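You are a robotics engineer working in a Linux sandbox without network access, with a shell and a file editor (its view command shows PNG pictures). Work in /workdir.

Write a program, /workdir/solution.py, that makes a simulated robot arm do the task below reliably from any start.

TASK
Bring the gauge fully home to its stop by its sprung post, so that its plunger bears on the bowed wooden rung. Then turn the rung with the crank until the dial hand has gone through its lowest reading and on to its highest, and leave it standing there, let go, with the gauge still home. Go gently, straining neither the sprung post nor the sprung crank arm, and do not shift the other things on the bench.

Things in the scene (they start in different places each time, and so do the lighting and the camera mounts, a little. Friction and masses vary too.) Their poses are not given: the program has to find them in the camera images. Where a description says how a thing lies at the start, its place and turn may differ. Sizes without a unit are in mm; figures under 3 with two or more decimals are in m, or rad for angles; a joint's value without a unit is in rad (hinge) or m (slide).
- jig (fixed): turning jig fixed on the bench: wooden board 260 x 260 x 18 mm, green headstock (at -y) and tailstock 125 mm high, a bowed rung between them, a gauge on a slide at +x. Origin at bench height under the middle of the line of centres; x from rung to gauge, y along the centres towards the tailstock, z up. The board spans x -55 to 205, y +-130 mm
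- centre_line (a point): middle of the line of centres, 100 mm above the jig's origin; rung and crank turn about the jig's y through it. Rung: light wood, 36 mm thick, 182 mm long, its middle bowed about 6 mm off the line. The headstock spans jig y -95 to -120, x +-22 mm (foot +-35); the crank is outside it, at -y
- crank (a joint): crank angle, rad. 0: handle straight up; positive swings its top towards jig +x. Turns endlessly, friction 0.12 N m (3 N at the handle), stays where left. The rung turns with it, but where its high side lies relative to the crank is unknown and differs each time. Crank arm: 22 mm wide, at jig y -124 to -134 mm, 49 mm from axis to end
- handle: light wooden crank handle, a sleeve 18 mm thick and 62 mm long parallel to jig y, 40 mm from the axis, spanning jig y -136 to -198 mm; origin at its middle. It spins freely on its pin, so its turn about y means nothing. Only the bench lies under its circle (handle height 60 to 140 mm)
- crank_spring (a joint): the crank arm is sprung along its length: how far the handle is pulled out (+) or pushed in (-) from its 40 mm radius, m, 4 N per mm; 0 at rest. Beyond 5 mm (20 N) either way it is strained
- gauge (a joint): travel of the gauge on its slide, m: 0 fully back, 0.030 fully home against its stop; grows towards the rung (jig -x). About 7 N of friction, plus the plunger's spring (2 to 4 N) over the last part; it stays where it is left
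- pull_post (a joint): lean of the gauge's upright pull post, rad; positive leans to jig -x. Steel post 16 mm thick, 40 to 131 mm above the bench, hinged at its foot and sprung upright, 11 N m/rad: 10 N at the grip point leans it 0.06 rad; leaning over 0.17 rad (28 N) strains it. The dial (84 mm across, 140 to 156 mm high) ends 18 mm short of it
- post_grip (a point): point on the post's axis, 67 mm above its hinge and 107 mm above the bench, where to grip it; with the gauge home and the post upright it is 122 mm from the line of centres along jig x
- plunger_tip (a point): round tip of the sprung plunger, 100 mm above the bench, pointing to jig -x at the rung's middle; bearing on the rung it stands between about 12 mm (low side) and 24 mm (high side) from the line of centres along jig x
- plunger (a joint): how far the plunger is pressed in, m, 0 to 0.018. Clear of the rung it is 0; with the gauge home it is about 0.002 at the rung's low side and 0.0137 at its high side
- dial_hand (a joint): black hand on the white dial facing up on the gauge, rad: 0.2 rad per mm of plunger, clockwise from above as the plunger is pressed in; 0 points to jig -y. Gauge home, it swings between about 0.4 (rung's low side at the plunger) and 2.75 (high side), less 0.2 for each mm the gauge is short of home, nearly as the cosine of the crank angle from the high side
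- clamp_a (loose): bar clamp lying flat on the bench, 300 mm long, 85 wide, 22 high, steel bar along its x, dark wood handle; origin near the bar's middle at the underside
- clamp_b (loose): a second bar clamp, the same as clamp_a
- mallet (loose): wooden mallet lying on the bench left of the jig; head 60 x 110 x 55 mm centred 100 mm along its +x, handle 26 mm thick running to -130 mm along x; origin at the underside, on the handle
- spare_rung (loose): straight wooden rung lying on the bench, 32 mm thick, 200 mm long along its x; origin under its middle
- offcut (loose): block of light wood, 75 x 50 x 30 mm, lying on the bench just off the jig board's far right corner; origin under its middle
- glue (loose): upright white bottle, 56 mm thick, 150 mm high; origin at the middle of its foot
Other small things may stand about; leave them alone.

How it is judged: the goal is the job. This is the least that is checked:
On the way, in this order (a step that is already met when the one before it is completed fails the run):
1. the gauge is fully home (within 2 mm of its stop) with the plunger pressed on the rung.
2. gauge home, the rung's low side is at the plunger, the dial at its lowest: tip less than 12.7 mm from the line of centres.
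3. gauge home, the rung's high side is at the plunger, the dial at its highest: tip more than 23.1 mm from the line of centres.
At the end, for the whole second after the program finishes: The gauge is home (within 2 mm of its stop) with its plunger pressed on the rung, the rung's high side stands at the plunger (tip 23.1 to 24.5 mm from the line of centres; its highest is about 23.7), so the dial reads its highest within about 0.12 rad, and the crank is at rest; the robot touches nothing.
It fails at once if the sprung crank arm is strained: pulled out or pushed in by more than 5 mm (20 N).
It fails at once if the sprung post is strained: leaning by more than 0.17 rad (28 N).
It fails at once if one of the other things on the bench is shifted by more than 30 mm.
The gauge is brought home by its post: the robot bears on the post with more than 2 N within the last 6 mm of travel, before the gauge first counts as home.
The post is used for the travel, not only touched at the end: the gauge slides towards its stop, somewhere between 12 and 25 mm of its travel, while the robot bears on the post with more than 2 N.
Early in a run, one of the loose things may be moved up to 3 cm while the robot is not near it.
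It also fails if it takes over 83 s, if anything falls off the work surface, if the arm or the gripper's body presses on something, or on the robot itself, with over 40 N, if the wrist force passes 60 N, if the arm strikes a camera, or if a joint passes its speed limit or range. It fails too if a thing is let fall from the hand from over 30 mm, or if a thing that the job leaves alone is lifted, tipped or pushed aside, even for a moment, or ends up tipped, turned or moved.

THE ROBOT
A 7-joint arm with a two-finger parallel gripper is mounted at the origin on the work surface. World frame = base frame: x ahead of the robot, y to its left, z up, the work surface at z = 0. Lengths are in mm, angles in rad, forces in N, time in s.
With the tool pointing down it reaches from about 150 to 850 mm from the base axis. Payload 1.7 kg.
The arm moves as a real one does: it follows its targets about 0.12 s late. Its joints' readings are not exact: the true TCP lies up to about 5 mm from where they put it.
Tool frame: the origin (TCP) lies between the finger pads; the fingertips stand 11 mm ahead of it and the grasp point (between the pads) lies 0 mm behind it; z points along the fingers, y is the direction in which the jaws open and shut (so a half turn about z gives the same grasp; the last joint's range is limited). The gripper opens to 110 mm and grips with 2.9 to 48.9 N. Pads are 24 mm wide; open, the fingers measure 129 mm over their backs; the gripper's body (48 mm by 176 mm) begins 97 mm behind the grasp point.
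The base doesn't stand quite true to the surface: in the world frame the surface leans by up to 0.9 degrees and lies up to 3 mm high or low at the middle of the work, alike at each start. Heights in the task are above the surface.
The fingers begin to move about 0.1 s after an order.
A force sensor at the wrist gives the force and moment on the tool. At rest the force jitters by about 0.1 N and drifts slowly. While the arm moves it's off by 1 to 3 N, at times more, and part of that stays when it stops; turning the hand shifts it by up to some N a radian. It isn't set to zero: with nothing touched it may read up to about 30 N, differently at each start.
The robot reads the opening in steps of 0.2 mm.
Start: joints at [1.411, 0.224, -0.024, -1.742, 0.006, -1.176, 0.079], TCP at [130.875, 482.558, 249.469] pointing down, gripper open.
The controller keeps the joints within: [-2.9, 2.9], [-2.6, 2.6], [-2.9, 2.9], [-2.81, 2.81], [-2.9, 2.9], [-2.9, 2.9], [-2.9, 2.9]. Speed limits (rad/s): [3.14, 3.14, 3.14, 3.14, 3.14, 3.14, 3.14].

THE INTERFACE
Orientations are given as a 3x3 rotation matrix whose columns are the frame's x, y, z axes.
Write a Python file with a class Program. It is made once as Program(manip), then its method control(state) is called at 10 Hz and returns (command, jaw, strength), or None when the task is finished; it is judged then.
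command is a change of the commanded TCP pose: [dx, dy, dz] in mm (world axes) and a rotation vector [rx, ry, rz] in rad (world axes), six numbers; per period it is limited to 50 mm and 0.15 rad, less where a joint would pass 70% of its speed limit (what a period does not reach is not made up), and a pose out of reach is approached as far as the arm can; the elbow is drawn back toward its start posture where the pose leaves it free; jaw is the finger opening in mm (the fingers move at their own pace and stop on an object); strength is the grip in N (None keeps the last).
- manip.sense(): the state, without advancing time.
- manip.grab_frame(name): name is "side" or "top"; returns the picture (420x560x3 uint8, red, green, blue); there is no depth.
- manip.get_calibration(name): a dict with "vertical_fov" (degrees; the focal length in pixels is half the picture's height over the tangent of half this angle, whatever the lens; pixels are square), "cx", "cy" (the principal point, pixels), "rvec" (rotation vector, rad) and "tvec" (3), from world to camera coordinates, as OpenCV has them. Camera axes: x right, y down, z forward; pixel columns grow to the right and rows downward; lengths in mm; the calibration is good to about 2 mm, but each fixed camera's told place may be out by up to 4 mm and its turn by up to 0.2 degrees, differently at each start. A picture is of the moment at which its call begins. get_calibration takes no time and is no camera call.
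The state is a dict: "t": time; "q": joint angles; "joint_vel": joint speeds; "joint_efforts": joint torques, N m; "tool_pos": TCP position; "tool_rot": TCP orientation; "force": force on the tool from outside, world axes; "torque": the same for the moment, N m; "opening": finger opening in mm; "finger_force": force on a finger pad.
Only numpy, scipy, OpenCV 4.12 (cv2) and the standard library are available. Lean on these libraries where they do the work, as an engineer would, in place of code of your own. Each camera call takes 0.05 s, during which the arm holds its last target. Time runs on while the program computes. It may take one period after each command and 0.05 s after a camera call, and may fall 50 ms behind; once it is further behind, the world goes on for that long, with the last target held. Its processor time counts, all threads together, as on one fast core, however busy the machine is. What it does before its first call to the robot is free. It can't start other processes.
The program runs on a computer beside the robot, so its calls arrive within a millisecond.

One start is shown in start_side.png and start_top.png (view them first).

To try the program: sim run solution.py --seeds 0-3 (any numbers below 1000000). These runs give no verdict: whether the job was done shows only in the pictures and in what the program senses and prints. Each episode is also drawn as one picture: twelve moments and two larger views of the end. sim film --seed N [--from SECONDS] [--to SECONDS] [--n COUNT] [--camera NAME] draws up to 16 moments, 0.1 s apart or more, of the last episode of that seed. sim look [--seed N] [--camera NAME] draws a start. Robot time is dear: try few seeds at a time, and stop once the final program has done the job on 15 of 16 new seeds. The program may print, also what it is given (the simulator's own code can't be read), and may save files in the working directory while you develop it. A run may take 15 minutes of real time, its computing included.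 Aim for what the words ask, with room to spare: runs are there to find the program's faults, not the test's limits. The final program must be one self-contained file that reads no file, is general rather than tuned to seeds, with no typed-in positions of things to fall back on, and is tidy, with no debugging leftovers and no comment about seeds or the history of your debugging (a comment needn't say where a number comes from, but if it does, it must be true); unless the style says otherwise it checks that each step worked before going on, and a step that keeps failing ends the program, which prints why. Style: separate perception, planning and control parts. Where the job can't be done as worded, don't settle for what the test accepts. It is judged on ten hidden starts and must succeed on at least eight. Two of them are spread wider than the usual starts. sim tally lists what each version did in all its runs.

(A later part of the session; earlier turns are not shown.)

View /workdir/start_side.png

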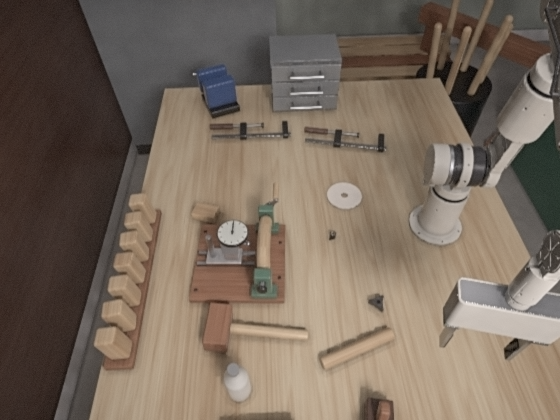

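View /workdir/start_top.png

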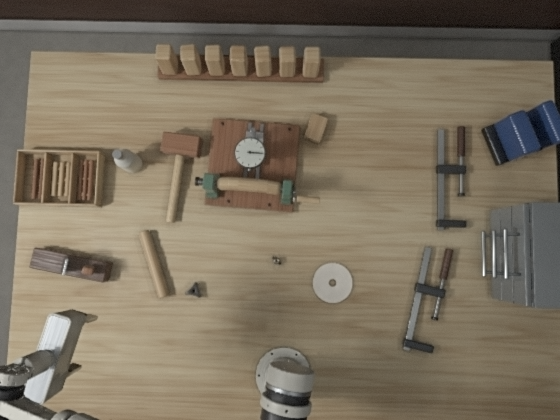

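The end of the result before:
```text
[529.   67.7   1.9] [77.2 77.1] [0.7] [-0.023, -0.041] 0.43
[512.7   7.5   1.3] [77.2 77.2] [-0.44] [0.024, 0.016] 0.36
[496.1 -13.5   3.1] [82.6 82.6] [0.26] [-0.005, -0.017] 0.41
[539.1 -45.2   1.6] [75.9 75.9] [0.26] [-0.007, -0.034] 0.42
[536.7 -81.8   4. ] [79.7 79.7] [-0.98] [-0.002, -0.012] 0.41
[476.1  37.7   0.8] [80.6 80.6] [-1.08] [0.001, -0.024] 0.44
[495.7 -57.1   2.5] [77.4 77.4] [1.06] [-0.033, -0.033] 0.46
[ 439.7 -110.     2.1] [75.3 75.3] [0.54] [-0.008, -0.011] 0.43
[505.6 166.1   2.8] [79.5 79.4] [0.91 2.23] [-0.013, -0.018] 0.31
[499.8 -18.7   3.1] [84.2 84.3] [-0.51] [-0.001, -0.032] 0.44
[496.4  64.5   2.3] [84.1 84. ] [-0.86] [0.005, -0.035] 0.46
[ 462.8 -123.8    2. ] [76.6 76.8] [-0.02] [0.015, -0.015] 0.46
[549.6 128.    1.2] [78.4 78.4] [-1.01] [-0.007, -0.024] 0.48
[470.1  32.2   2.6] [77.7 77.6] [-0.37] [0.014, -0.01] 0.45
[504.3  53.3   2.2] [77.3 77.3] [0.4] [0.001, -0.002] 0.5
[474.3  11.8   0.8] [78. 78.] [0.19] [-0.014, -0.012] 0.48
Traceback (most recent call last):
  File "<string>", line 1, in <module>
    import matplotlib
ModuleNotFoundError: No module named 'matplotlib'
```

```bash
cd /workdir; python3 mkdev.py; time sim run dev.py --seeds 0; ls pics logs
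cat > show.py <<'E'
import pickle,sys,glob,numpy as np
np.set_printoptions(precision=1,suppress=True,linewidth=220,floatmode='fixed')
f='logs/%s.pkl'%sys.argv[1] if sys.argv[1]!='-' else sorted(glob.glob('logs/*'))[-1]
d=pickle.load(open(f,'rb'));o,R=d['jig'];a,b,n=float(sys.argv[2]),float(sys.argv[3]),int(sys.argv[4])
for l in [l for l in d['log'] if a<=l['t']<=b][::n]:
    print('%.2f'%l['t'],l['where'][-22:],(l['tool_pos']-o)@R,(l['target']-l['tool_pos'])@R,'F',(l['force']-l['bias'])@R,'%.1f %.1f'%(l['opening'],l['finger_force']))
E
python3 show.py - 0 90 2
```

```text
seed 0: ran (42.83 s, 0.07 s of it while the program computed)
  peaks (forces smoothed over 0.04 s; joint_speed as a share of its limit): {'wrist_N': 18.25, 'joint_speed': 0.29}
  printed:
    2.7909378525760458 1.4692633864353302 1.2135350440345132
    log 217465570
seed 0 drawn, picture: /workdir/pics/film_17_0.png
1 run
logs:
217465570.pkl

pics:
film_17_0.png
0.00 survey/wait [-468.1  336.8  242.6] [0.0 0.0 0.0] F [0.0 0.0 0.0] 110.4 0.0
0.68 e_gauge/take_hold/move [-468.1  336.8  242.6] [ 7.3 -4.0 -0.3] F [-0.2  0.1  0.1] 110.4 0.0
0.88 e_gauge/take_hold/move [-461.5  333.4  242.4] [ 21.5 -12.1  -1.1] F [-0.6 -0.0 -0.6] 85.0 0.0
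1.07 e_gauge/take_hold/move [-440.5  322.2  241.9] [ 32.5 -18.5  -1.9] F [-0.6  1.6  0.3] 52.9 0.0
1.27 e_gauge/take_hold/move [-408.5  304.6  240.6] [ 41.9 -23.7  -2.5] F [-0.8 -0.0 -0.2] 46.1 0.0
1.48 e_gauge/take_hold/move [-367.4  282.0  238.8] [ 49.6 -28.0  -2.9] F [0.8 0.6 0.3] 45.9 0.0
1.68 e_gauge/take_hold/move [-319.2  254.5  237.1] [ 55.8 -30.5  -3.6] F [ 1.0 -1.2 -0.4] 45.9 0.0
1.88 e_gauge/take_hold/move [-265.5  224.5  234.4] [ 59.9 -32.2  -3.5] F [ 2.3 -0.6  0.1] 45.9 0.0
2.08 e_gauge/take_hold/move [-208.2  192.9  231.9] [ 61.8 -33.2  -3.7] F [ 2.2 -0.8 -0.9] 45.9 0.0
2.27 e_gauge/take_hold/move [-149.3  160.3  229.4] [ 61.6 -33.0  -3.7] F [4.3 0.2 0.6] 45.9 0.0
2.48 e_gauge/take_hold/move [-90.7 127.9 226.8] [ 59.3 -31.6  -3.6] F [ 1.6 -0.8 -0.6] 45.9 0.0
2.67 e_gauge/take_hold/move [-34.0  95.7 224.4] [ 54.4 -28.0  -3.6] F [ 4.0 -1.6 -1.4] 45.9 0.0
2.88 e_gauge/take_hold/move [ 18.0  66.6 222.1] [ 47.8 -23.8  -3.4] F [ 4.3 -3.6 -0.6] 45.9 0.0
3.08 e_gauge/take_hold/move [ 63.5  41.3 220.0] [ 39.2 -18.9  -2.9] F [ 3.6 -1.2  0.6] 45.9 0.0
3.27 e_gauge/take_hold/move [100.7  21.0 218.2] [ 28.7 -13.3  -2.3] F [ 4.5 -3.5  0.1] 45.9 0.0
3.48 e_gauge/take_hold/move [127.7   5.9 216.8] [15.9 -6.0 -1.5] F [ 3.9 -3.2 -1.5] 45.9 0.0
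3.67 ge/take_hold/move/wait [142.6  -1.4 216.0] [ 2.9  0.3 -0.8] F [ 3.5 -4.2 -1.0] 45.9 0.0
3.88 ge/take_hold/move/wait [145.4  -1.0 215.1] [ 0.1 -0.1  0.1] F [ 3.9 -3.5 -1.0] 45.9 0.0
4.08 ge/take_hold/tare/wait [145.3  -0.5 215.8] [ 0.2 -0.7 -0.6] F [ 3.6 -3.6 -0.7] 45.9 0.0
4.28 e_gauge/take_hold/tare [145.4  -0.7 215.8] [ 0.1 -0.4 -0.6] F [ 3.8 -3.6 -0.7] 45.9 0.0
4.47 e_gauge/take_hold/move [145.5  -0.8 215.8] [ 0.0 -0.3 -1.3] F [-0.0  0.1 -0.2] 45.9 0.0
4.67 e_gauge/take_hold/move [145.6  -0.8 215.0] [-0.0 -0.2 -5.8] F [-0.0 -0.5 -0.0] 45.9 0.0
4.88 e_gauge/take_hold/move [145.7  -0.8 209.9] [  0.1  -0.2 -10.3] F [ 0.2 -0.7  0.1] 45.9 0.0
5.08 e_gauge/take_hold/move [145.9  -0.7 201.7] [  0.0  -0.2 -14.7] F [ 0.3 -0.7 -0.6] 45.9 0.0
5.28 e_gauge/take_hold/move [146.0  -0.6 188.4] [  0.1  -0.2 -16.0] F [ 0.3 -1.1 -0.0] 45.9 0.0
5.47 e_gauge/take_hold/move [146.2  -0.5 173.4] [  0.2  -0.2 -16.5] F [-0.1 -0.3  0.4] 45.9 0.0
5.67 e_gauge/take_hold/move [146.5  -0.4 158.0] [  0.2  -0.2 -16.2] F [ 0.8 -0.0  0.8] 45.9 0.0
5.88 e_gauge/take_hold/move [146.7  -0.3 142.8] [  0.2  -0.2 -14.8] F [ 0.6 -0.8  0.9] 45.9 0.0
6.08 e_gauge/take_hold/move [146.9  -0.2 129.0] [  0.1  -0.2 -12.3] F [-0.1  0.5  0.5] 45.9 0.0
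6.28 e_gauge/take_hold/move [147.1  -0.1 117.8] [ 0.1 -0.2 -8.6] F [-0.7 -0.5  0.0] 45.9 0.0
6.47 e_gauge/take_hold/move [147.2  -0.0 110.1] [ 0.0 -0.3 -3.7] F [-0.4 -0.1  0.3] 45.9 0.0
6.67 ge/take_hold/move/wait [147.3  -0.0 107.1] [-0.0 -0.3 -0.7] F [ 0.1 -0.2  0.4] 45.9 0.0
6.88 ge/take_hold/tare/wait [147.2  -0.0 106.3] [ 0.0 -0.3  0.1] F [ 0.1 -0.2  0.3] 45.9 0.0
7.08 e_gauge/take_hold/tare [147.1  -0.0 106.1] [ 0.1 -0.3  0.3] F [-0.1 -0.1  0.3] 45.9 0.0
7.28 e_gauge/take_hold/tare [147.3  -0.0 106.8] [-0.0 -0.3 -0.4] F [ 0.0 -0.0 -0.1] 45.9 0.0
7.47 e_gauge/take_hold/grip [147.3  -0.0 106.9] [-0.1 -0.3 -0.5] F [ 0.0 -0.1 -0.1] 45.9 0.0
7.67 e_gauge/take_hold/grip [147.3  -0.0 107.0] [-0.1 -0.3 -0.6] F [ 0.0 -0.1  0.1] 42.3 0.0
7.88 e_gauge/take_hold/grip [147.3  -0.0 107.0] [-0.1 -0.3 -0.6] F [ 0.1  0.0 -0.2] 38.4 0.0
8.07 e_gauge/take_hold/grip [147.3  -0.0 107.0] [-0.1 -0.3 -0.6] F [0.2 0.1 0.0] 34.2 0.0
8.28 e_gauge/take_hold/grip [147.3  -0.0 107.0] [-0.1 -0.3 -0.6] F [ 0.2  0.0 -0.1] 30.2 0.0
8.47 e_gauge/take_hold/grip [147.3  -0.0 107.0] [-0.1 -0.3 -0.6] F [ 0.1 -0.1  0.1] 26.3 0.0
8.68 e_gauge/take_hold/grip [147.4  -1.2 107.0] [-0.2  0.6 -0.6] F [-0.3 -2.2 -0.0] 22.3 0.9
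8.88 e_gauge/take_hold/grip [147.6  -3.0 106.9] [-0.3  1.7 -0.5] F [-0.8 -5.6  0.0] 18.3 2.7
9.07 e_gauge/take_hold/grip [147.5  -4.2 106.9] [-0.3  1.9 -0.5] F [-0.7 -5.9  0.2] 15.9 5.0
9.28 e_gauge/take_hold/grip [147.4  -4.2 106.9] [-0.1  1.1 -0.5] F [-0.2 -5.2 -0.0] 15.9 5.0
9.47 e_gauge/take_hold/grip [147.4  -4.3 106.9] [-0.2  0.7 -0.5] F [ 0.0 -5.2 -0.3] 15.5 40.0
9.68 e_gauge/take_hold/grip [147.4  -4.3 106.9] [-0.1  0.3 -0.5] F [-0.0 -5.4 -0.3] 15.5 40.0
9.88 home_gauge/draw_post [147.4  -4.3 106.9] [-1.1 -0.1 -0.5] F [ 0.0 -5.1 -0.4] 15.5 40.0
10.07 home_gauge/draw_post [147.0  -4.3 106.9] [-2.7 -0.4 -0.6] F [ 1.6 -4.9 -0.9] 15.5 40.0
10.28 home_gauge/draw_post [146.3  -4.3 107.0] [-4.0 -0.6 -0.7] F [ 4.7 -4.7 -2.3] 15.5 40.0
10.47 home_gauge/draw_post [145.5  -4.3 107.0] [-5.3 -0.9 -0.9] F [ 7.6 -3.9 -3.1] 15.5 40.0
10.68 home_gauge/draw_post [143.7  -4.3 107.0] [-5.5 -1.1 -1.0] F [ 7.5 -3.2 -2.2] 15.5 40.0
10.88 home_gauge/draw_post [141.9  -4.3 106.9] [-5.6 -1.2 -1.2] F [ 7.3 -2.4 -2.2] 15.5 40.0
11.07 home_gauge/draw_post [140.0  -4.3 106.9] [-5.7 -1.3 -1.3] F [ 7.3 -1.7 -2.4] 15.5 40.0
11.28 home_gauge/draw_post [138.1  -4.4 106.9] [-5.8 -1.4 -1.4] F [ 6.9 -1.3 -1.5] 15.5 40.0
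11.47 home_gauge/draw_post [136.2  -4.4 106.9] [-5.9 -1.4 -1.5] F [ 7.4 -0.7 -2.1] 15.5 40.0
11.68 home_gauge/draw_post [134.2  -4.4 106.9] [-6.0 -1.5 -1.5] F [ 7.3 -1.1 -0.8] 15.5 40.0
11.88 home_gauge/draw_post [132.3  -4.3 106.9] [-6.0 -1.6 -1.6] F [ 7.2 -1.3 -1.1] 15.5 40.0
12.07 home_gauge/draw_post [130.3  -4.3 106.9] [-6.0 -1.6 -1.6] F [ 7.6 -0.9 -0.9] 15.5 40.0
12.28 home_gauge/draw_post [128.3  -4.3 106.9] [-6.0 -1.8 -1.7] F [ 7.3 -1.1 -0.7] 15.5 40.0
12.47 home_gauge/draw_post [127.2  -4.3 106.9] [-7.0 -1.8 -1.7] F [ 9.0 -1.3 -1.0] 15.5 40.0
12.68 home_gauge/draw_post [125.3  -4.3 106.9] [-7.1 -1.9 -1.8] F [ 9.6 -1.7 -1.3] 15.5 40.0
12.88 home_gauge/draw_post [123.5  -4.3 106.9] [-7.2 -2.0 -1.9] F [ 9.8 -1.3 -1.0] 15.5 40.0
13.07 home_gauge/draw_post [121.7  -4.3 106.8] [-7.2 -2.1 -1.9] F [10.7 -1.2 -1.2] 15.5 40.0
13.28 home_gauge/draw_post [120.6  -4.3 106.8] [-7.7 -2.2 -2.0] F [11.8 -1.0 -2.1] 15.5 40.0
13.47 home_gauge/draw_post [119.9  -4.3 106.8] [-8.2 -2.3 -2.1] F [13.5 -1.0 -2.3] 15.5 40.0
13.68 home_gauge/draw_post [119.4  -4.3 106.8] [-8.5 -2.3 -2.3] F [14.9 -0.7 -2.6] 15.5 40.0
13.88 home_gauge/draw_post [119.0  -4.3 106.8] [-8.6 -2.3 -2.4] F [15.7 -0.7 -2.5] 15.5 40.0
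14.07 home_gauge/draw_post [118.7  -4.3 106.8] [-8.9 -2.4 -2.5] F [16.5 -0.5 -2.2] 15.5 40.0
14.28 home_gauge/draw_post [118.6  -4.3 106.8] [-9.2 -2.4 -2.7] F [17.1 -0.5 -2.3] 15.5 40.0
14.47 home_gauge/draw_post [118.3  -4.3 106.7] [-9.4 -2.4 -2.7] F [17.4 -0.5 -2.0] 15.5 40.0
14.68 e_gauge/draw_post/wait [118.1  -4.3 106.7] [-9.5 -2.5 -2.8] F [18.1 -0.4 -2.1] 15.5 40.0
14.88 e_gauge/draw_post/wait [118.0  -4.3 106.7] [-9.4 -2.5 -2.8] F [18.3 -0.4 -2.1] 15.5 40.0
15.07 home_gauge/draw_post [118.0  -4.3 106.7] [-7.4 -2.5 -2.9] F [18.3 -0.4 -2.1] 15.5 40.0
15.28 home_gauge/draw_post [118.4  -4.2 106.8] [-5.8 -2.6 -3.1] F [16.2 -1.7 -3.0] 15.5 40.0
15.47 home_gauge/draw_post [119.1  -4.3 106.8] [-4.5 -2.7 -3.2] F [13.1 -1.2 -0.9] 15.5 40.0
15.68 home_gauge/draw_post [119.8  -4.3 106.8] [-3.4 -2.7 -3.2] F [10.8 -1.1  0.8] 15.5 40.0
15.88 home_gauge/draw_post [120.3  -4.3 106.8] [-2.6 -2.8 -3.1] F [ 8.0 -1.3  2.1] 15.5 40.0
16.07 home_gauge/draw_post [120.8  -4.3 106.8] [-2.0 -2.9 -3.0] F [ 6.1 -1.3  2.7] 15.5 40.0
16.27 home_gauge/draw_post [121.1  -4.3 106.8] [-1.5 -3.0 -2.8] F [ 4.8 -1.4  2.8] 15.5 40.0
16.48 home_gauge/draw_post [121.2  -4.3 106.8] [-0.8 -2.9 -2.5] F [4.7 0.8 6.5] 15.5 40.0
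16.68 home_gauge/draw_post [121.4  -4.3 106.8] [-0.4 -2.9 -2.1] F [3.8 0.7 6.0] 15.5 40.0
16.88 home_gauge/draw_post [121.6  -4.3 106.8] [-0.1 -2.8 -1.8] F [3.3 0.6 5.0] 15.5 40.0
17.07 home_gauge/withdraw [121.8  -4.3 106.8] [ 0.0 -2.8 -1.6] F [2.8 1.1 5.4] 15.5 40.0
17.27 home_gauge/withdraw [121.1  -4.8 106.0] [ 0.7 -2.3 -0.8] F [ 0.2 -0.2 -0.1] 25.3 0.0
17.48 me_gauge/withdraw/move [121.2  -5.7 105.3] [ 0.6 -1.4  2.3] F [ 0.2  0.0 -0.2] 45.4 0.0
17.68 me_gauge/withdraw/move [120.1  -6.5 106.4] [ 1.4 -0.8 18.7] F [-0.8  0.3 -1.0] 45.9 0.0
17.88 me_gauge/withdraw/move [121.0  -7.7 124.2] [ 0.1  0.1 28.2] F [ 0.6  0.7 -0.9] 45.9 0.0
18.07 me_gauge/withdraw/move [121.3  -8.1 152.3] [-0.7  0.2 29.4] F [-0.2  1.0  0.1] 45.9 0.0
18.27 me_gauge/withdraw/move [120.9  -7.8 181.4] [-0.7 -0.4 23.5] F [ 0.1 -0.6  0.2] 45.9 0.0
18.48 me_gauge/withdraw/move [120.5  -7.9 204.7] [-0.5 -0.4  9.9] F [ 0.2 -0.2 -0.5] 45.9 0.0
18.68 uge/withdraw/move/wait [120.3  -7.9 214.6] [-0.2 -0.3 -0.0] F [ 0.2 -0.1  0.1] 45.9 0.0
18.88 me_gauge/withdraw/move [119.9  -8.0 214.9] [-0.0 -0.1 -0.4] F [-0.1 -0.1 -0.3] 45.9 0.0
19.07 me_gauge/withdraw/move [119.9  -7.8 214.9] [-0.3  0.6 -0.5] F [-0.0 -0.4 -0.3] 45.9 0.0
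19.27 uge/withdraw/move/wait [119.6  -7.3 214.9] [-0.2  0.2 -0.5] F [-0.2 -0.2 -0.2] 45.9 0.0
19.48 uge/withdraw/move/wait [119.6  -7.1 214.9] [-0.1 -0.0 -0.5] F [-0.0 -0.2 -0.4] 45.9 0.0
19.68 home_gauge/move [119.5  -7.0 215.0] [-2.7 -4.7 -0.7] F [-0.0 -0.1 -0.7] 45.9 0.0
19.88 home_gauge/move [117.1 -10.2 215.0] [ -7.5 -14.0  -1.0] F [-0.6 -1.3 -1.1] 45.9 0.0
20.07 home_gauge/move [109.9 -22.3 214.8] [-11.0 -20.2  -1.1] F [ 0.9 -0.3 -1.1] 45.9 0.0
20.27 home_gauge/move [ 99.5 -40.9 214.5] [-13.6 -23.9  -1.4] F [ 1.2 -2.4 -0.0] 45.9 0.0
20.48 home_gauge/move [ 86.8 -63.7 214.2] [-15.0 -25.3  -1.5] F [-1.5 -2.5  0.6] 45.9 0.0
20.68 home_gauge/move [ 72.8 -87.9 213.8] [-15.0 -25.4  -1.6] F [ 0.5 -2.6 -1.0] 45.9 0.0
20.88 home_gauge/move [  58.7 -112.1  213.4] [-13.8 -23.4  -1.7] F [-0.2 -4.4  0.5] 45.9 0.0
21.07 home_gauge/move [  45.6 -134.4  213.0] [-11.4 -19.4  -1.6] F [-0.6 -4.8  0.4] 45.9 0.0
21.27 home_gauge/move [  34.8 -152.3  212.5] [ -7.8 -14.0  -1.5] F [-2.6 -3.6  1.4] 45.9 0.0
21.48 home_gauge/move [  27.3 -165.0  212.3] [-3.0 -5.9 -1.3] F [-3.5 -5.1  1.1] 45.9 0.0
21.68 home_gauge/move/wait [  24.3 -170.6  212.2] [-0.1 -0.3 -1.2] F [-3.8 -4.6  0.7] 45.9 0.0
21.88 ng/take_hold/tare/wait [  24.4 -170.4  211.7] [-0.1 -0.5 -0.7] F [-3.4 -4.5  0.6] 45.9 0.0
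22.27 rn_rung/take_hold/tare [  24.3 -170.6  211.5] [-0.1 -0.3 -0.5] F [-3.6 -4.4  0.9] 45.9 0.0
22.48 rn_rung/take_hold/tare [  24.3 -170.5  211.6] [-0.1 -0.3 -0.6] F [-3.2 -4.3  0.8] 45.9 0.0
22.68 rn_rung/take_hold/move [  24.4 -170.6  211.5] [-0.0 -0.2 -4.0] F [-0.0 -0.4  0.0] 45.9 0.0
22.88 rn_rung/take_hold/move [  24.5 -170.5  208.6] [ -0.0  -0.2 -10.5] F [0.1 0.6 0.1] 45.9 0.0
23.07 rn_rung/take_hold/move [  24.6 -170.5  199.5] [  0.1  -0.2 -14.8] F [-0.9 -0.8  1.0] 45.9 0.0
23.27 rn_rung/take_hold/move [  24.8 -170.4  185.8] [  0.2  -0.2 -16.3] F [-0.5 -0.4  0.1] 45.9 0.0
23.48 rn_rung/take_hold/move [  25.0 -170.3  170.5] [  0.2  -0.2 -16.2] F [-0.1 -1.0 -0.0] 45.9 0.0
23.68 rn_rung/take_hold/move [  25.2 -170.2  155.3] [  0.2  -0.2 -14.3] F [-2.1 -0.5 -0.1] 45.9 0.0
23.88 rn_rung/take_hold/move [  25.4 -170.1  142.1] [  0.2  -0.2 -10.4] F [ 0.0 -0.4  0.3] 45.9 0.0
24.07 rn_rung/take_hold/move [  25.6 -170.0  132.6] [ 0.1 -0.3 -4.6] F [-0.3  0.5 -1.2] 45.9 0.0
24.27 ng/take_hold/move/wait [  25.7 -170.0  128.8] [-0.0 -0.3 -0.8] F [ 0.1 -0.3  0.2] 45.9 0.0
24.48 ng/take_hold/tare/wait [  25.7 -170.0  128.1] [-0.0 -0.3 -0.1] F [-0.2 -0.5  0.2] 45.9 0.0
24.68 rn_rung/take_hold/tare [  25.6 -170.0  128.1] [ 0.0 -0.3 -0.0] F [-0.0 -0.2  0.3] 45.9 0.0
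24.88 rn_rung/take_hold/tare [  25.7 -170.0  128.5] [-0.0 -0.3 -0.4] F [-0.3 -0.2  0.1] 45.9 0.0
25.07 rn_rung/take_hold/grip [  25.7 -170.0  128.6] [-0.0 -0.3 -0.5] F [ 0.1 -0.1 -0.0] 45.9 0.0
25.27 rn_rung/take_hold/grip [  25.7 -170.0  128.6] [-0.0 -0.3 -0.6] F [ 0.0  0.0 -0.0] 42.3 0.0
25.48 rn_rung/take_hold/grip [  25.7 -170.0  128.6] [-0.0 -0.3 -0.6] F [ 0.1  0.2 -0.2] 38.4 0.0
25.68 rn_rung/take_hold/grip [  25.7 -170.0  128.6] [-0.0 -0.3 -0.6] F [ 0.0  0.0 -0.1] 34.2 0.0
25.88 rn_rung/take_hold/grip [  25.8 -170.0  128.6] [-0.1 -0.3 -0.6] F [-0.0  0.2  0.1] 30.2 0.0
26.07 rn_rung/take_hold/grip [  25.8 -170.0  128.6] [-0.1 -0.3 -0.6] F [ 0.2 -0.0 -0.1] 26.3 0.0
26.27 rn_rung/take_hold/grip [  25.8 -170.0  128.6] [-0.1 -0.3 -0.6] F [-0.0 -0.2 -0.1] 22.3 0.0
26.48 rn_rung/take_hold/grip [  26.1 -170.0  128.7] [-0.3 -0.3 -0.6] F [ 1.1 -0.3 -0.1] 18.3 0.5
26.68 rn_rung/take_hold/grip [  26.3 -170.0  128.7] [-0.4 -0.3 -0.7] F [ 0.7 -0.1  0.2] 17.8 5.0
26.88 rn_rung/take_hold/grip [  26.3 -170.0  128.7] [-0.3 -0.3 -0.7] F [ 0.7 -0.2  0.4] 17.8 5.0
27.07 rn_rung/take_hold/grip [  26.2 -170.0  128.7] [-0.2 -0.3 -0.6] F [ 0.8 -0.2  0.3] 17.6 20.0
27.27 rn_rung/take_hold/grip [  26.2 -170.0  128.7] [-0.1 -0.3 -0.6] F [ 1.0 -0.2  0.5] 17.6 20.0
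27.52 turn_rung/turn [  26.2 -170.0  128.7] [ 0.9 -0.3 -1.3] F [ 0.8 -0.1  0.7] 17.6 20.0
27.82 turn_rung/turn [  26.3 -170.0  128.3] [ 2.9 -0.3 -2.8] F [-0.8  0.1  2.9] 17.6 20.0
28.12 turn_rung/turn [  28.9 -170.0  126.0] [ 3.4 -0.3 -3.6] F [-0.8  0.6  2.6] 17.6 20.0
28.43 turn_rung/turn [  32.0 -170.0  122.5] [ 3.3 -0.3 -4.7] F [-1.9 -0.2  2.5] 17.6 20.0
28.73 turn_rung/turn [  35.2 -170.0  117.8] [ 2.6 -0.3 -5.2] F [-2.2  0.4  2.0] 17.6 20.0
29.02 turn_rung/turn [  37.6 -170.0  112.8] [ 1.7 -0.3 -5.6] F [-2.4  0.9  2.2] 17.6 20.0
29.32 turn_rung/turn [  39.6 -169.9  107.8] [ 0.4 -0.3 -6.1] F [-3.6 -0.1  2.2] 17.6 20.0
29.62 turn_rung/turn [  40.3 -169.9  102.1] [-0.6 -0.3 -6.1] F [-4.2  0.7  1.5] 17.6 20.0
29.93 turn_rung/turn [  40.2 -169.9   96.5] [-1.4 -0.3 -6.1] F [-2.6  0.8  2.3] 17.6 20.0
30.23 turn_rung/turn [  39.2 -169.9   91.0] [-2.1 -0.3 -5.9] F [-1.7  0.4  3.0] 17.6 20.0
30.52 turn_rung/turn [  37.5 -169.9   85.6] [-2.7 -0.3 -5.6] F [-0.9 -0.0  3.5] 17.6 20.0
30.82 turn_rung/turn [  35.1 -169.8   80.4] [-3.3 -0.3 -5.2] F [-0.2  1.0  3.5] 17.6 20.0
31.12 turn_rung/turn [  32.1 -169.8   75.6] [-3.9 -0.2 -4.7] F [0.3 1.9 3.4] 17.6 20.0
31.43 turn_rung/turn [  28.3 -169.7   71.3] [-4.4 -0.2 -4.2] F [ 1.1 -0.6  3.3] 17.6 20.0
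31.73 turn_rung/turn [  23.8 -169.7   67.1] [-4.5 -0.3 -3.1] F [1.1 0.2 3.8] 17.6 20.0
32.02 turn_rung/turn [  19.2 -169.7   64.2] [-5.0 -0.3 -2.5] F [1.9 0.2 3.4] 17.6 20.0
32.33 turn_rung/turn [  14.2 -169.7   62.1] [-5.3 -0.3 -2.2] F [ 3.1 -0.5  1.5] 17.6 20.0
32.62 turn_rung/turn [   8.8 -169.6   60.4] [-5.4 -0.4 -1.5] F [ 3.5 -0.2  1.8] 17.6 20.0
32.92 turn_rung/turn [   3.2 -169.6   59.4] [-5.5 -0.4 -0.8] F [3.5 0.0 1.3] 17.6 20.0
33.23 turn_rung/turn [  -2.4 -169.6   59.2] [-5.4 -0.4 -0.1] F [4.9 0.8 0.7] 17.6 20.0
33.52 turn_rung/turn [  -8.0 -169.6   59.8] [-5.3 -0.4  0.7] F [4.1 0.6 0.6] 17.6 20.0
33.83 turn_rung/turn [ -13.4 -169.5   61.1] [-5.0 -0.3  1.5] F [5.4 0.6 0.5] 17.6 20.0
34.12 turn_rung/turn [ -18.6 -169.5   63.3] [-4.7 -0.3  2.2] F [ 4.8  0.8 -0.7] 17.6 20.0
34.42 turn_rung/turn [ -23.3 -169.5   66.1] [-4.4 -0.3  2.8] F [ 4.5  0.3 -1.8] 17.6 20.0
34.73 turn_rung/turn [ -27.9 -169.5   69.6] [-3.7 -0.3  3.4] F [ 4.8  0.9 -1.7] 17.6 20.0
35.02 turn_rung/turn [ -31.8 -169.5   73.7] [-3.1 -0.2  3.9] F [ 4.7  0.8 -3.4] 17.6 20.0
35.33 turn_rung/turn [ -35.2 -169.5   78.2] [-2.3 -0.2  4.3] F [ 4.1  0.3 -3.0] 17.6 20.0
35.62 turn_rung/turn [ -37.8 -169.5   83.2] [-1.5 -0.2  4.6] F [ 4.0  0.1 -3.6] 17.6 20.0
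35.92 turn_rung/turn [ -39.8 -169.5   88.4] [-0.6 -0.2  4.9] F [ 3.3  0.0 -3.9] 17.6 20.0
36.23 turn_rung/turn [ -41.1 -169.5   93.8] [ 0.5 -0.2  5.1] F [ 3.3 -0.4 -4.9] 17.6 20.0
36.52 turn_rung/turn [ -41.3 -169.5   99.5] [ 1.3 -0.2  5.1] F [ 2.9 -0.8 -5.1] 17.6 20.0
36.83 turn_rung/turn [ -40.7 -169.5  105.1] [ 1.9 -0.2  4.9] F [ 0.8 -1.2 -5.0] 17.6 20.0
37.12 turn_rung/turn [ -39.3 -169.6  110.7] [ 2.4 -0.3  4.7] F [-0.7 -1.6 -4.6] 17.6 20.0
37.42 turn_rung/turn [ -37.2 -169.6  116.0] [ 2.4 -0.4  3.4] F [-1.3 -1.7 -4.5] 17.6 20.0
37.73 turn_rung/turn [ -34.9 -169.7  120.2] [ 1.5 -0.4  1.6] F [-2.1 -0.8 -3.7] 17.6 20.0
38.02 turn_rung/turn [ -33.4 -169.7  122.3] [ 0.9 -0.4  0.7] F [-2.9  0.0 -3.3] 17.6 20.0
38.33 turn_rung/turn [ -32.5 -169.7  123.6] [ 0.2 -0.4 -0.2] F [-2.2 -0.1 -3.1] 17.6 20.0
38.58 turn_rung/turn [ -32.2 -169.7  124.0] [-0.1 -0.4 -0.6] F [-2.2 -0.1 -3.1] 17.6 20.0
38.77 turn_rung/withdraw [ -32.2 -169.7  124.0] [-0.1 -0.4 -0.6] F [-2.3 -0.1 -3.1] 17.6 20.0
38.98 turn_rung/withdraw [ -31.0 -169.8  124.8] [-1.3 -0.3 -1.4] F [ 0.5  0.4 -0.2] 27.6 0.0
39.17 urn_rung/withdraw/move [ -30.8 -169.8  125.0] [-1.6 -0.4  1.4] F [ 0.1  0.2 -0.2] 45.5 0.0
39.38 urn_rung/withdraw/move [ -32.5 -169.9  127.0] [-0.2 -0.5 18.6] F [-0.1  0.1 -0.5] 45.9 0.0
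39.58 urn_rung/withdraw/move [ -32.6 -170.1  145.5] [-0.5 -0.5 27.8] F [-0.3  0.3 -1.1] 45.9 0.0
39.77 urn_rung/withdraw/move [ -32.6 -170.5  173.2] [-0.9 -0.4 25.0] F [-0.5 -1.0 -0.4] 45.9 0.0
39.98 urn_rung/withdraw/move [ -32.9 -170.9  198.1] [-0.8 -0.0 10.9] F [-0.2  0.2 -0.6] 45.9 0.0
40.17 ung/withdraw/move/wait [ -33.3 -170.9  209.2] [-0.4 -0.1 -0.2] F [0.2 0.3 0.2] 45.9 0.0
40.38 urn_rung/withdraw/move [ -33.8 -170.8  209.5] [ 0.3 -0.1 -0.3] F [ 0.1 -0.0 -0.3] 45.9 0.0
40.58 urn_rung/withdraw/move [ -33.6 -170.9  209.6] [1.2 0.0 0.3] F [ 0.4  0.1 -0.2] 45.9 0.0
40.77 ung/withdraw/move/wait [ -32.5 -170.6  210.4] [ 0.4 -0.2 -0.3] F [ 0.1  0.0 -0.2] 45.9 0.0
40.98 ung/withdraw/move/wait [ -32.2 -170.4  210.6] [ 0.1 -0.4 -0.5] F [ 0.0  0.0 -0.3] 45.9 0.0

real	3m13.437s
user	0m0.080s
sys	0m0.016s
```

View /workdir/pics/film_17_0.png

```bash
cd /workdir; sim film --seed 0 --from 8 --to 17 --n 4 --camera side; python3 -c "
import pickle,glob,numpy as np
np.set_printoptions(precision=2,suppress=True,linewidth=200)
d=pickle.load(open(sorted(glob.glob('logs/*'))[-1],'rb'));r=d['ro'];a=np.array(r['angles']);print(a,np.array(r['readings']),r['readings']-r['mean']-r['swing']*np.cos(a-r['phase']),r['phase'],d['log'][-1]['dial_x'],d['log'][-1]['q'],sep='\n')
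print(np.min([l['q'] for l in d['log']],0),np.max([l['q'] for l in d['log']],0))"
```

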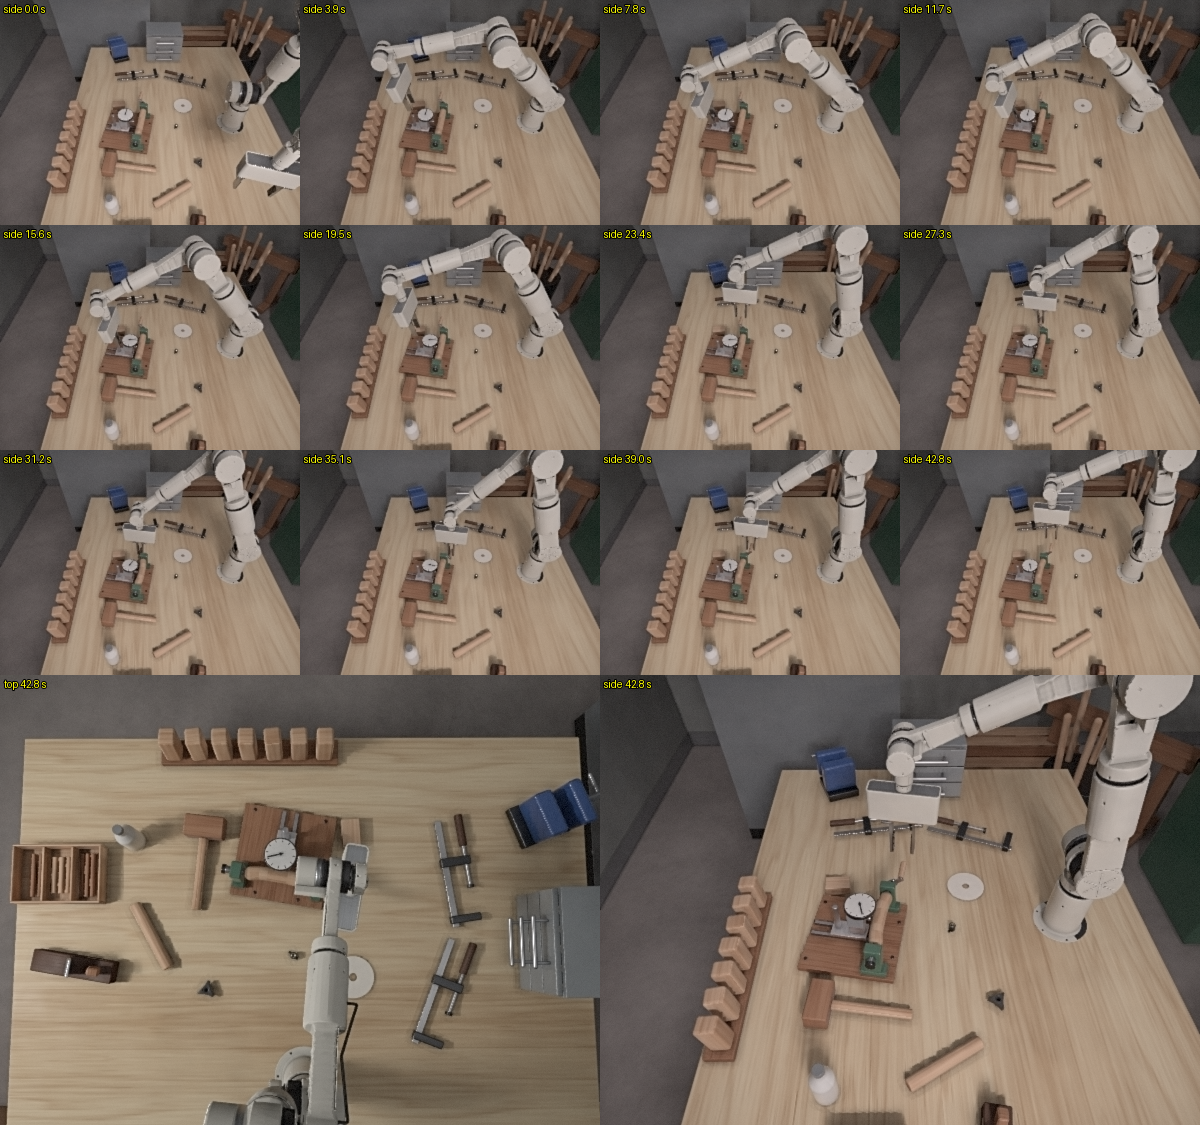

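```text
picture: /workdir/pics/part_0_0.png
[0.69 0.69 0.69 0.7  0.73 0.78 0.84 0.9  0.97 1.04 1.11 1.18 1.25 1.32 1.39 1.46 1.53 1.59 1.66 1.73 1.8  1.87 1.94 2.01 2.08 2.15 2.23 2.3  2.37 2.45 2.53 2.59 2.65 2.72 2.8  2.87 2.94 3.01 3.08
 3.15 3.22 3.29 3.37 3.44 3.51 3.58 3.65 3.72 3.79 3.86 3.93 4.   4.08 4.15 4.22 4.29 4.36 4.43 4.49 4.56 4.63 4.7  4.77 4.84 4.91 4.98 5.05 5.12 5.19 5.24 5.27 5.3  5.32 5.34]
[1.3  1.31 1.3  1.3  1.27 1.2  1.13 1.06 0.99 0.91 0.84 0.78 0.73 0.67 0.63 0.58 0.54 0.5  0.46 0.44 0.41 0.39 0.37 0.36 0.35 0.34 0.34 0.35 0.36 0.38 0.39 0.41 0.44 0.46 0.5  0.54 0.58 0.63 0.68
 0.74 0.81 0.86 0.93 1.   1.07 1.16 1.24 1.33 1.42 1.5  1.58 1.68 1.76 1.85 1.94 2.02 2.1  2.18 2.25 2.32 2.39 2.46 2.52 2.57 2.63 2.67 2.71 2.74 2.76 2.77 2.78 2.79 2.79 2.79]
[-0.09 -0.09 -0.09 -0.08 -0.08 -0.09 -0.08 -0.08 -0.07 -0.07 -0.07 -0.05 -0.03 -0.02 -0.01  0.01  0.02  0.03  0.04  0.05  0.06  0.07  0.08  0.08  0.08  0.08  0.08  0.08  0.09  0.09  0.07  0.07  0.06
  0.05  0.03  0.03  0.01  0.   -0.02 -0.03 -0.03 -0.05 -0.06 -0.07 -0.09 -0.08 -0.08 -0.08 -0.08 -0.08 -0.08 -0.07 -0.07 -0.06 -0.06 -0.05 -0.04 -0.03 -0.02 -0.01  0.    0.01  0.03  0.04  0.06  0.07
  0.08  0.08  0.1   0.1   0.1   0.11  0.11  0.11]
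-0.9416370380012291
53.06606706285959
[-0.06  0.23 -0.04 -1.83 -0.   -1.1   1.64]
[-0.1   0.2  -0.3  -1.98 -0.03 -1.58 -0.03] [ 1.41  0.81  0.14 -1.01  0.19 -0.76  1.64]
```

View /workdir/pics/part_0_0.png

```bash
cd /workdir; python3 -c "
import pickle,glob,numpy as np
from scipy.optimize import least_squares
d=pickle.load(open(sorted(glob.glob('logs/*'))[-1],'rb'));L=d['log']
P=np.array([l['tool_pos'] for l in L]);Zt=np.array([l['tool_rot'][:,2] for l in L]);q=np.array([l['q'][3] for l in L])
def r(v): return np.linalg.norm(P-v[0]*Zt-[0,0,v[1]],axis=1)-v[2]*np.cos((q+v[3])/2)
s=least_squares(r,[300,250,900,0]);print(s.x,s.fun.std())
v=s.x
for R in(700,750,780,800):
  for z in (200,215):
    print(R,z,np.hypot(R+v[0]*.2,z+v[0]*.98-v[1])/v[2])
"
```

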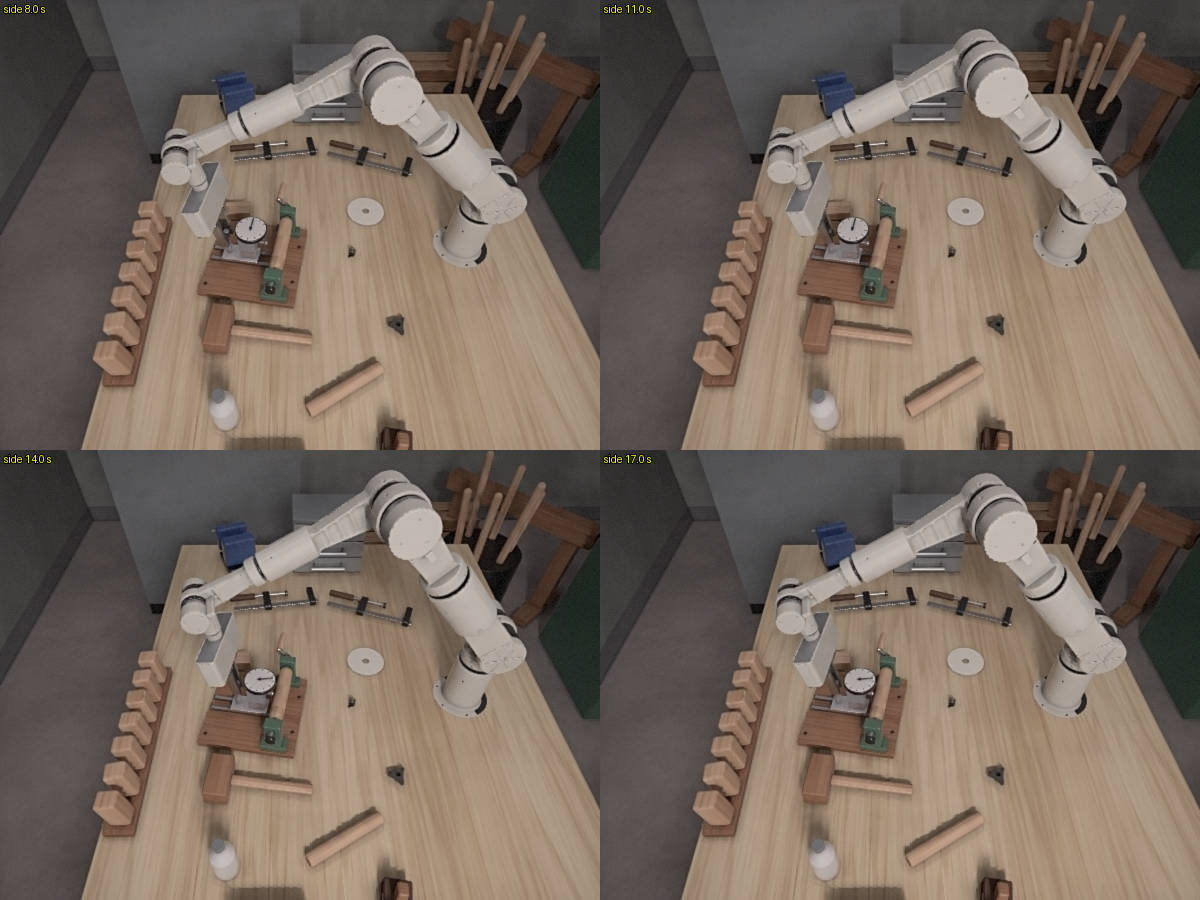

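```text
[2.65506667e+02 1.68451725e+02 9.00331920e+02 5.55363622e-02] 3.8468877781577873
700 200 0.8970430157419198
700 215 0.9031949638779013
750 200 0.9490401725535421
750 215 0.954857172462721
780 200 0.9804247416454633
780 215 0.9860566133410489
800 200 1.0014173031721552
800 215 1.006931768182749
```

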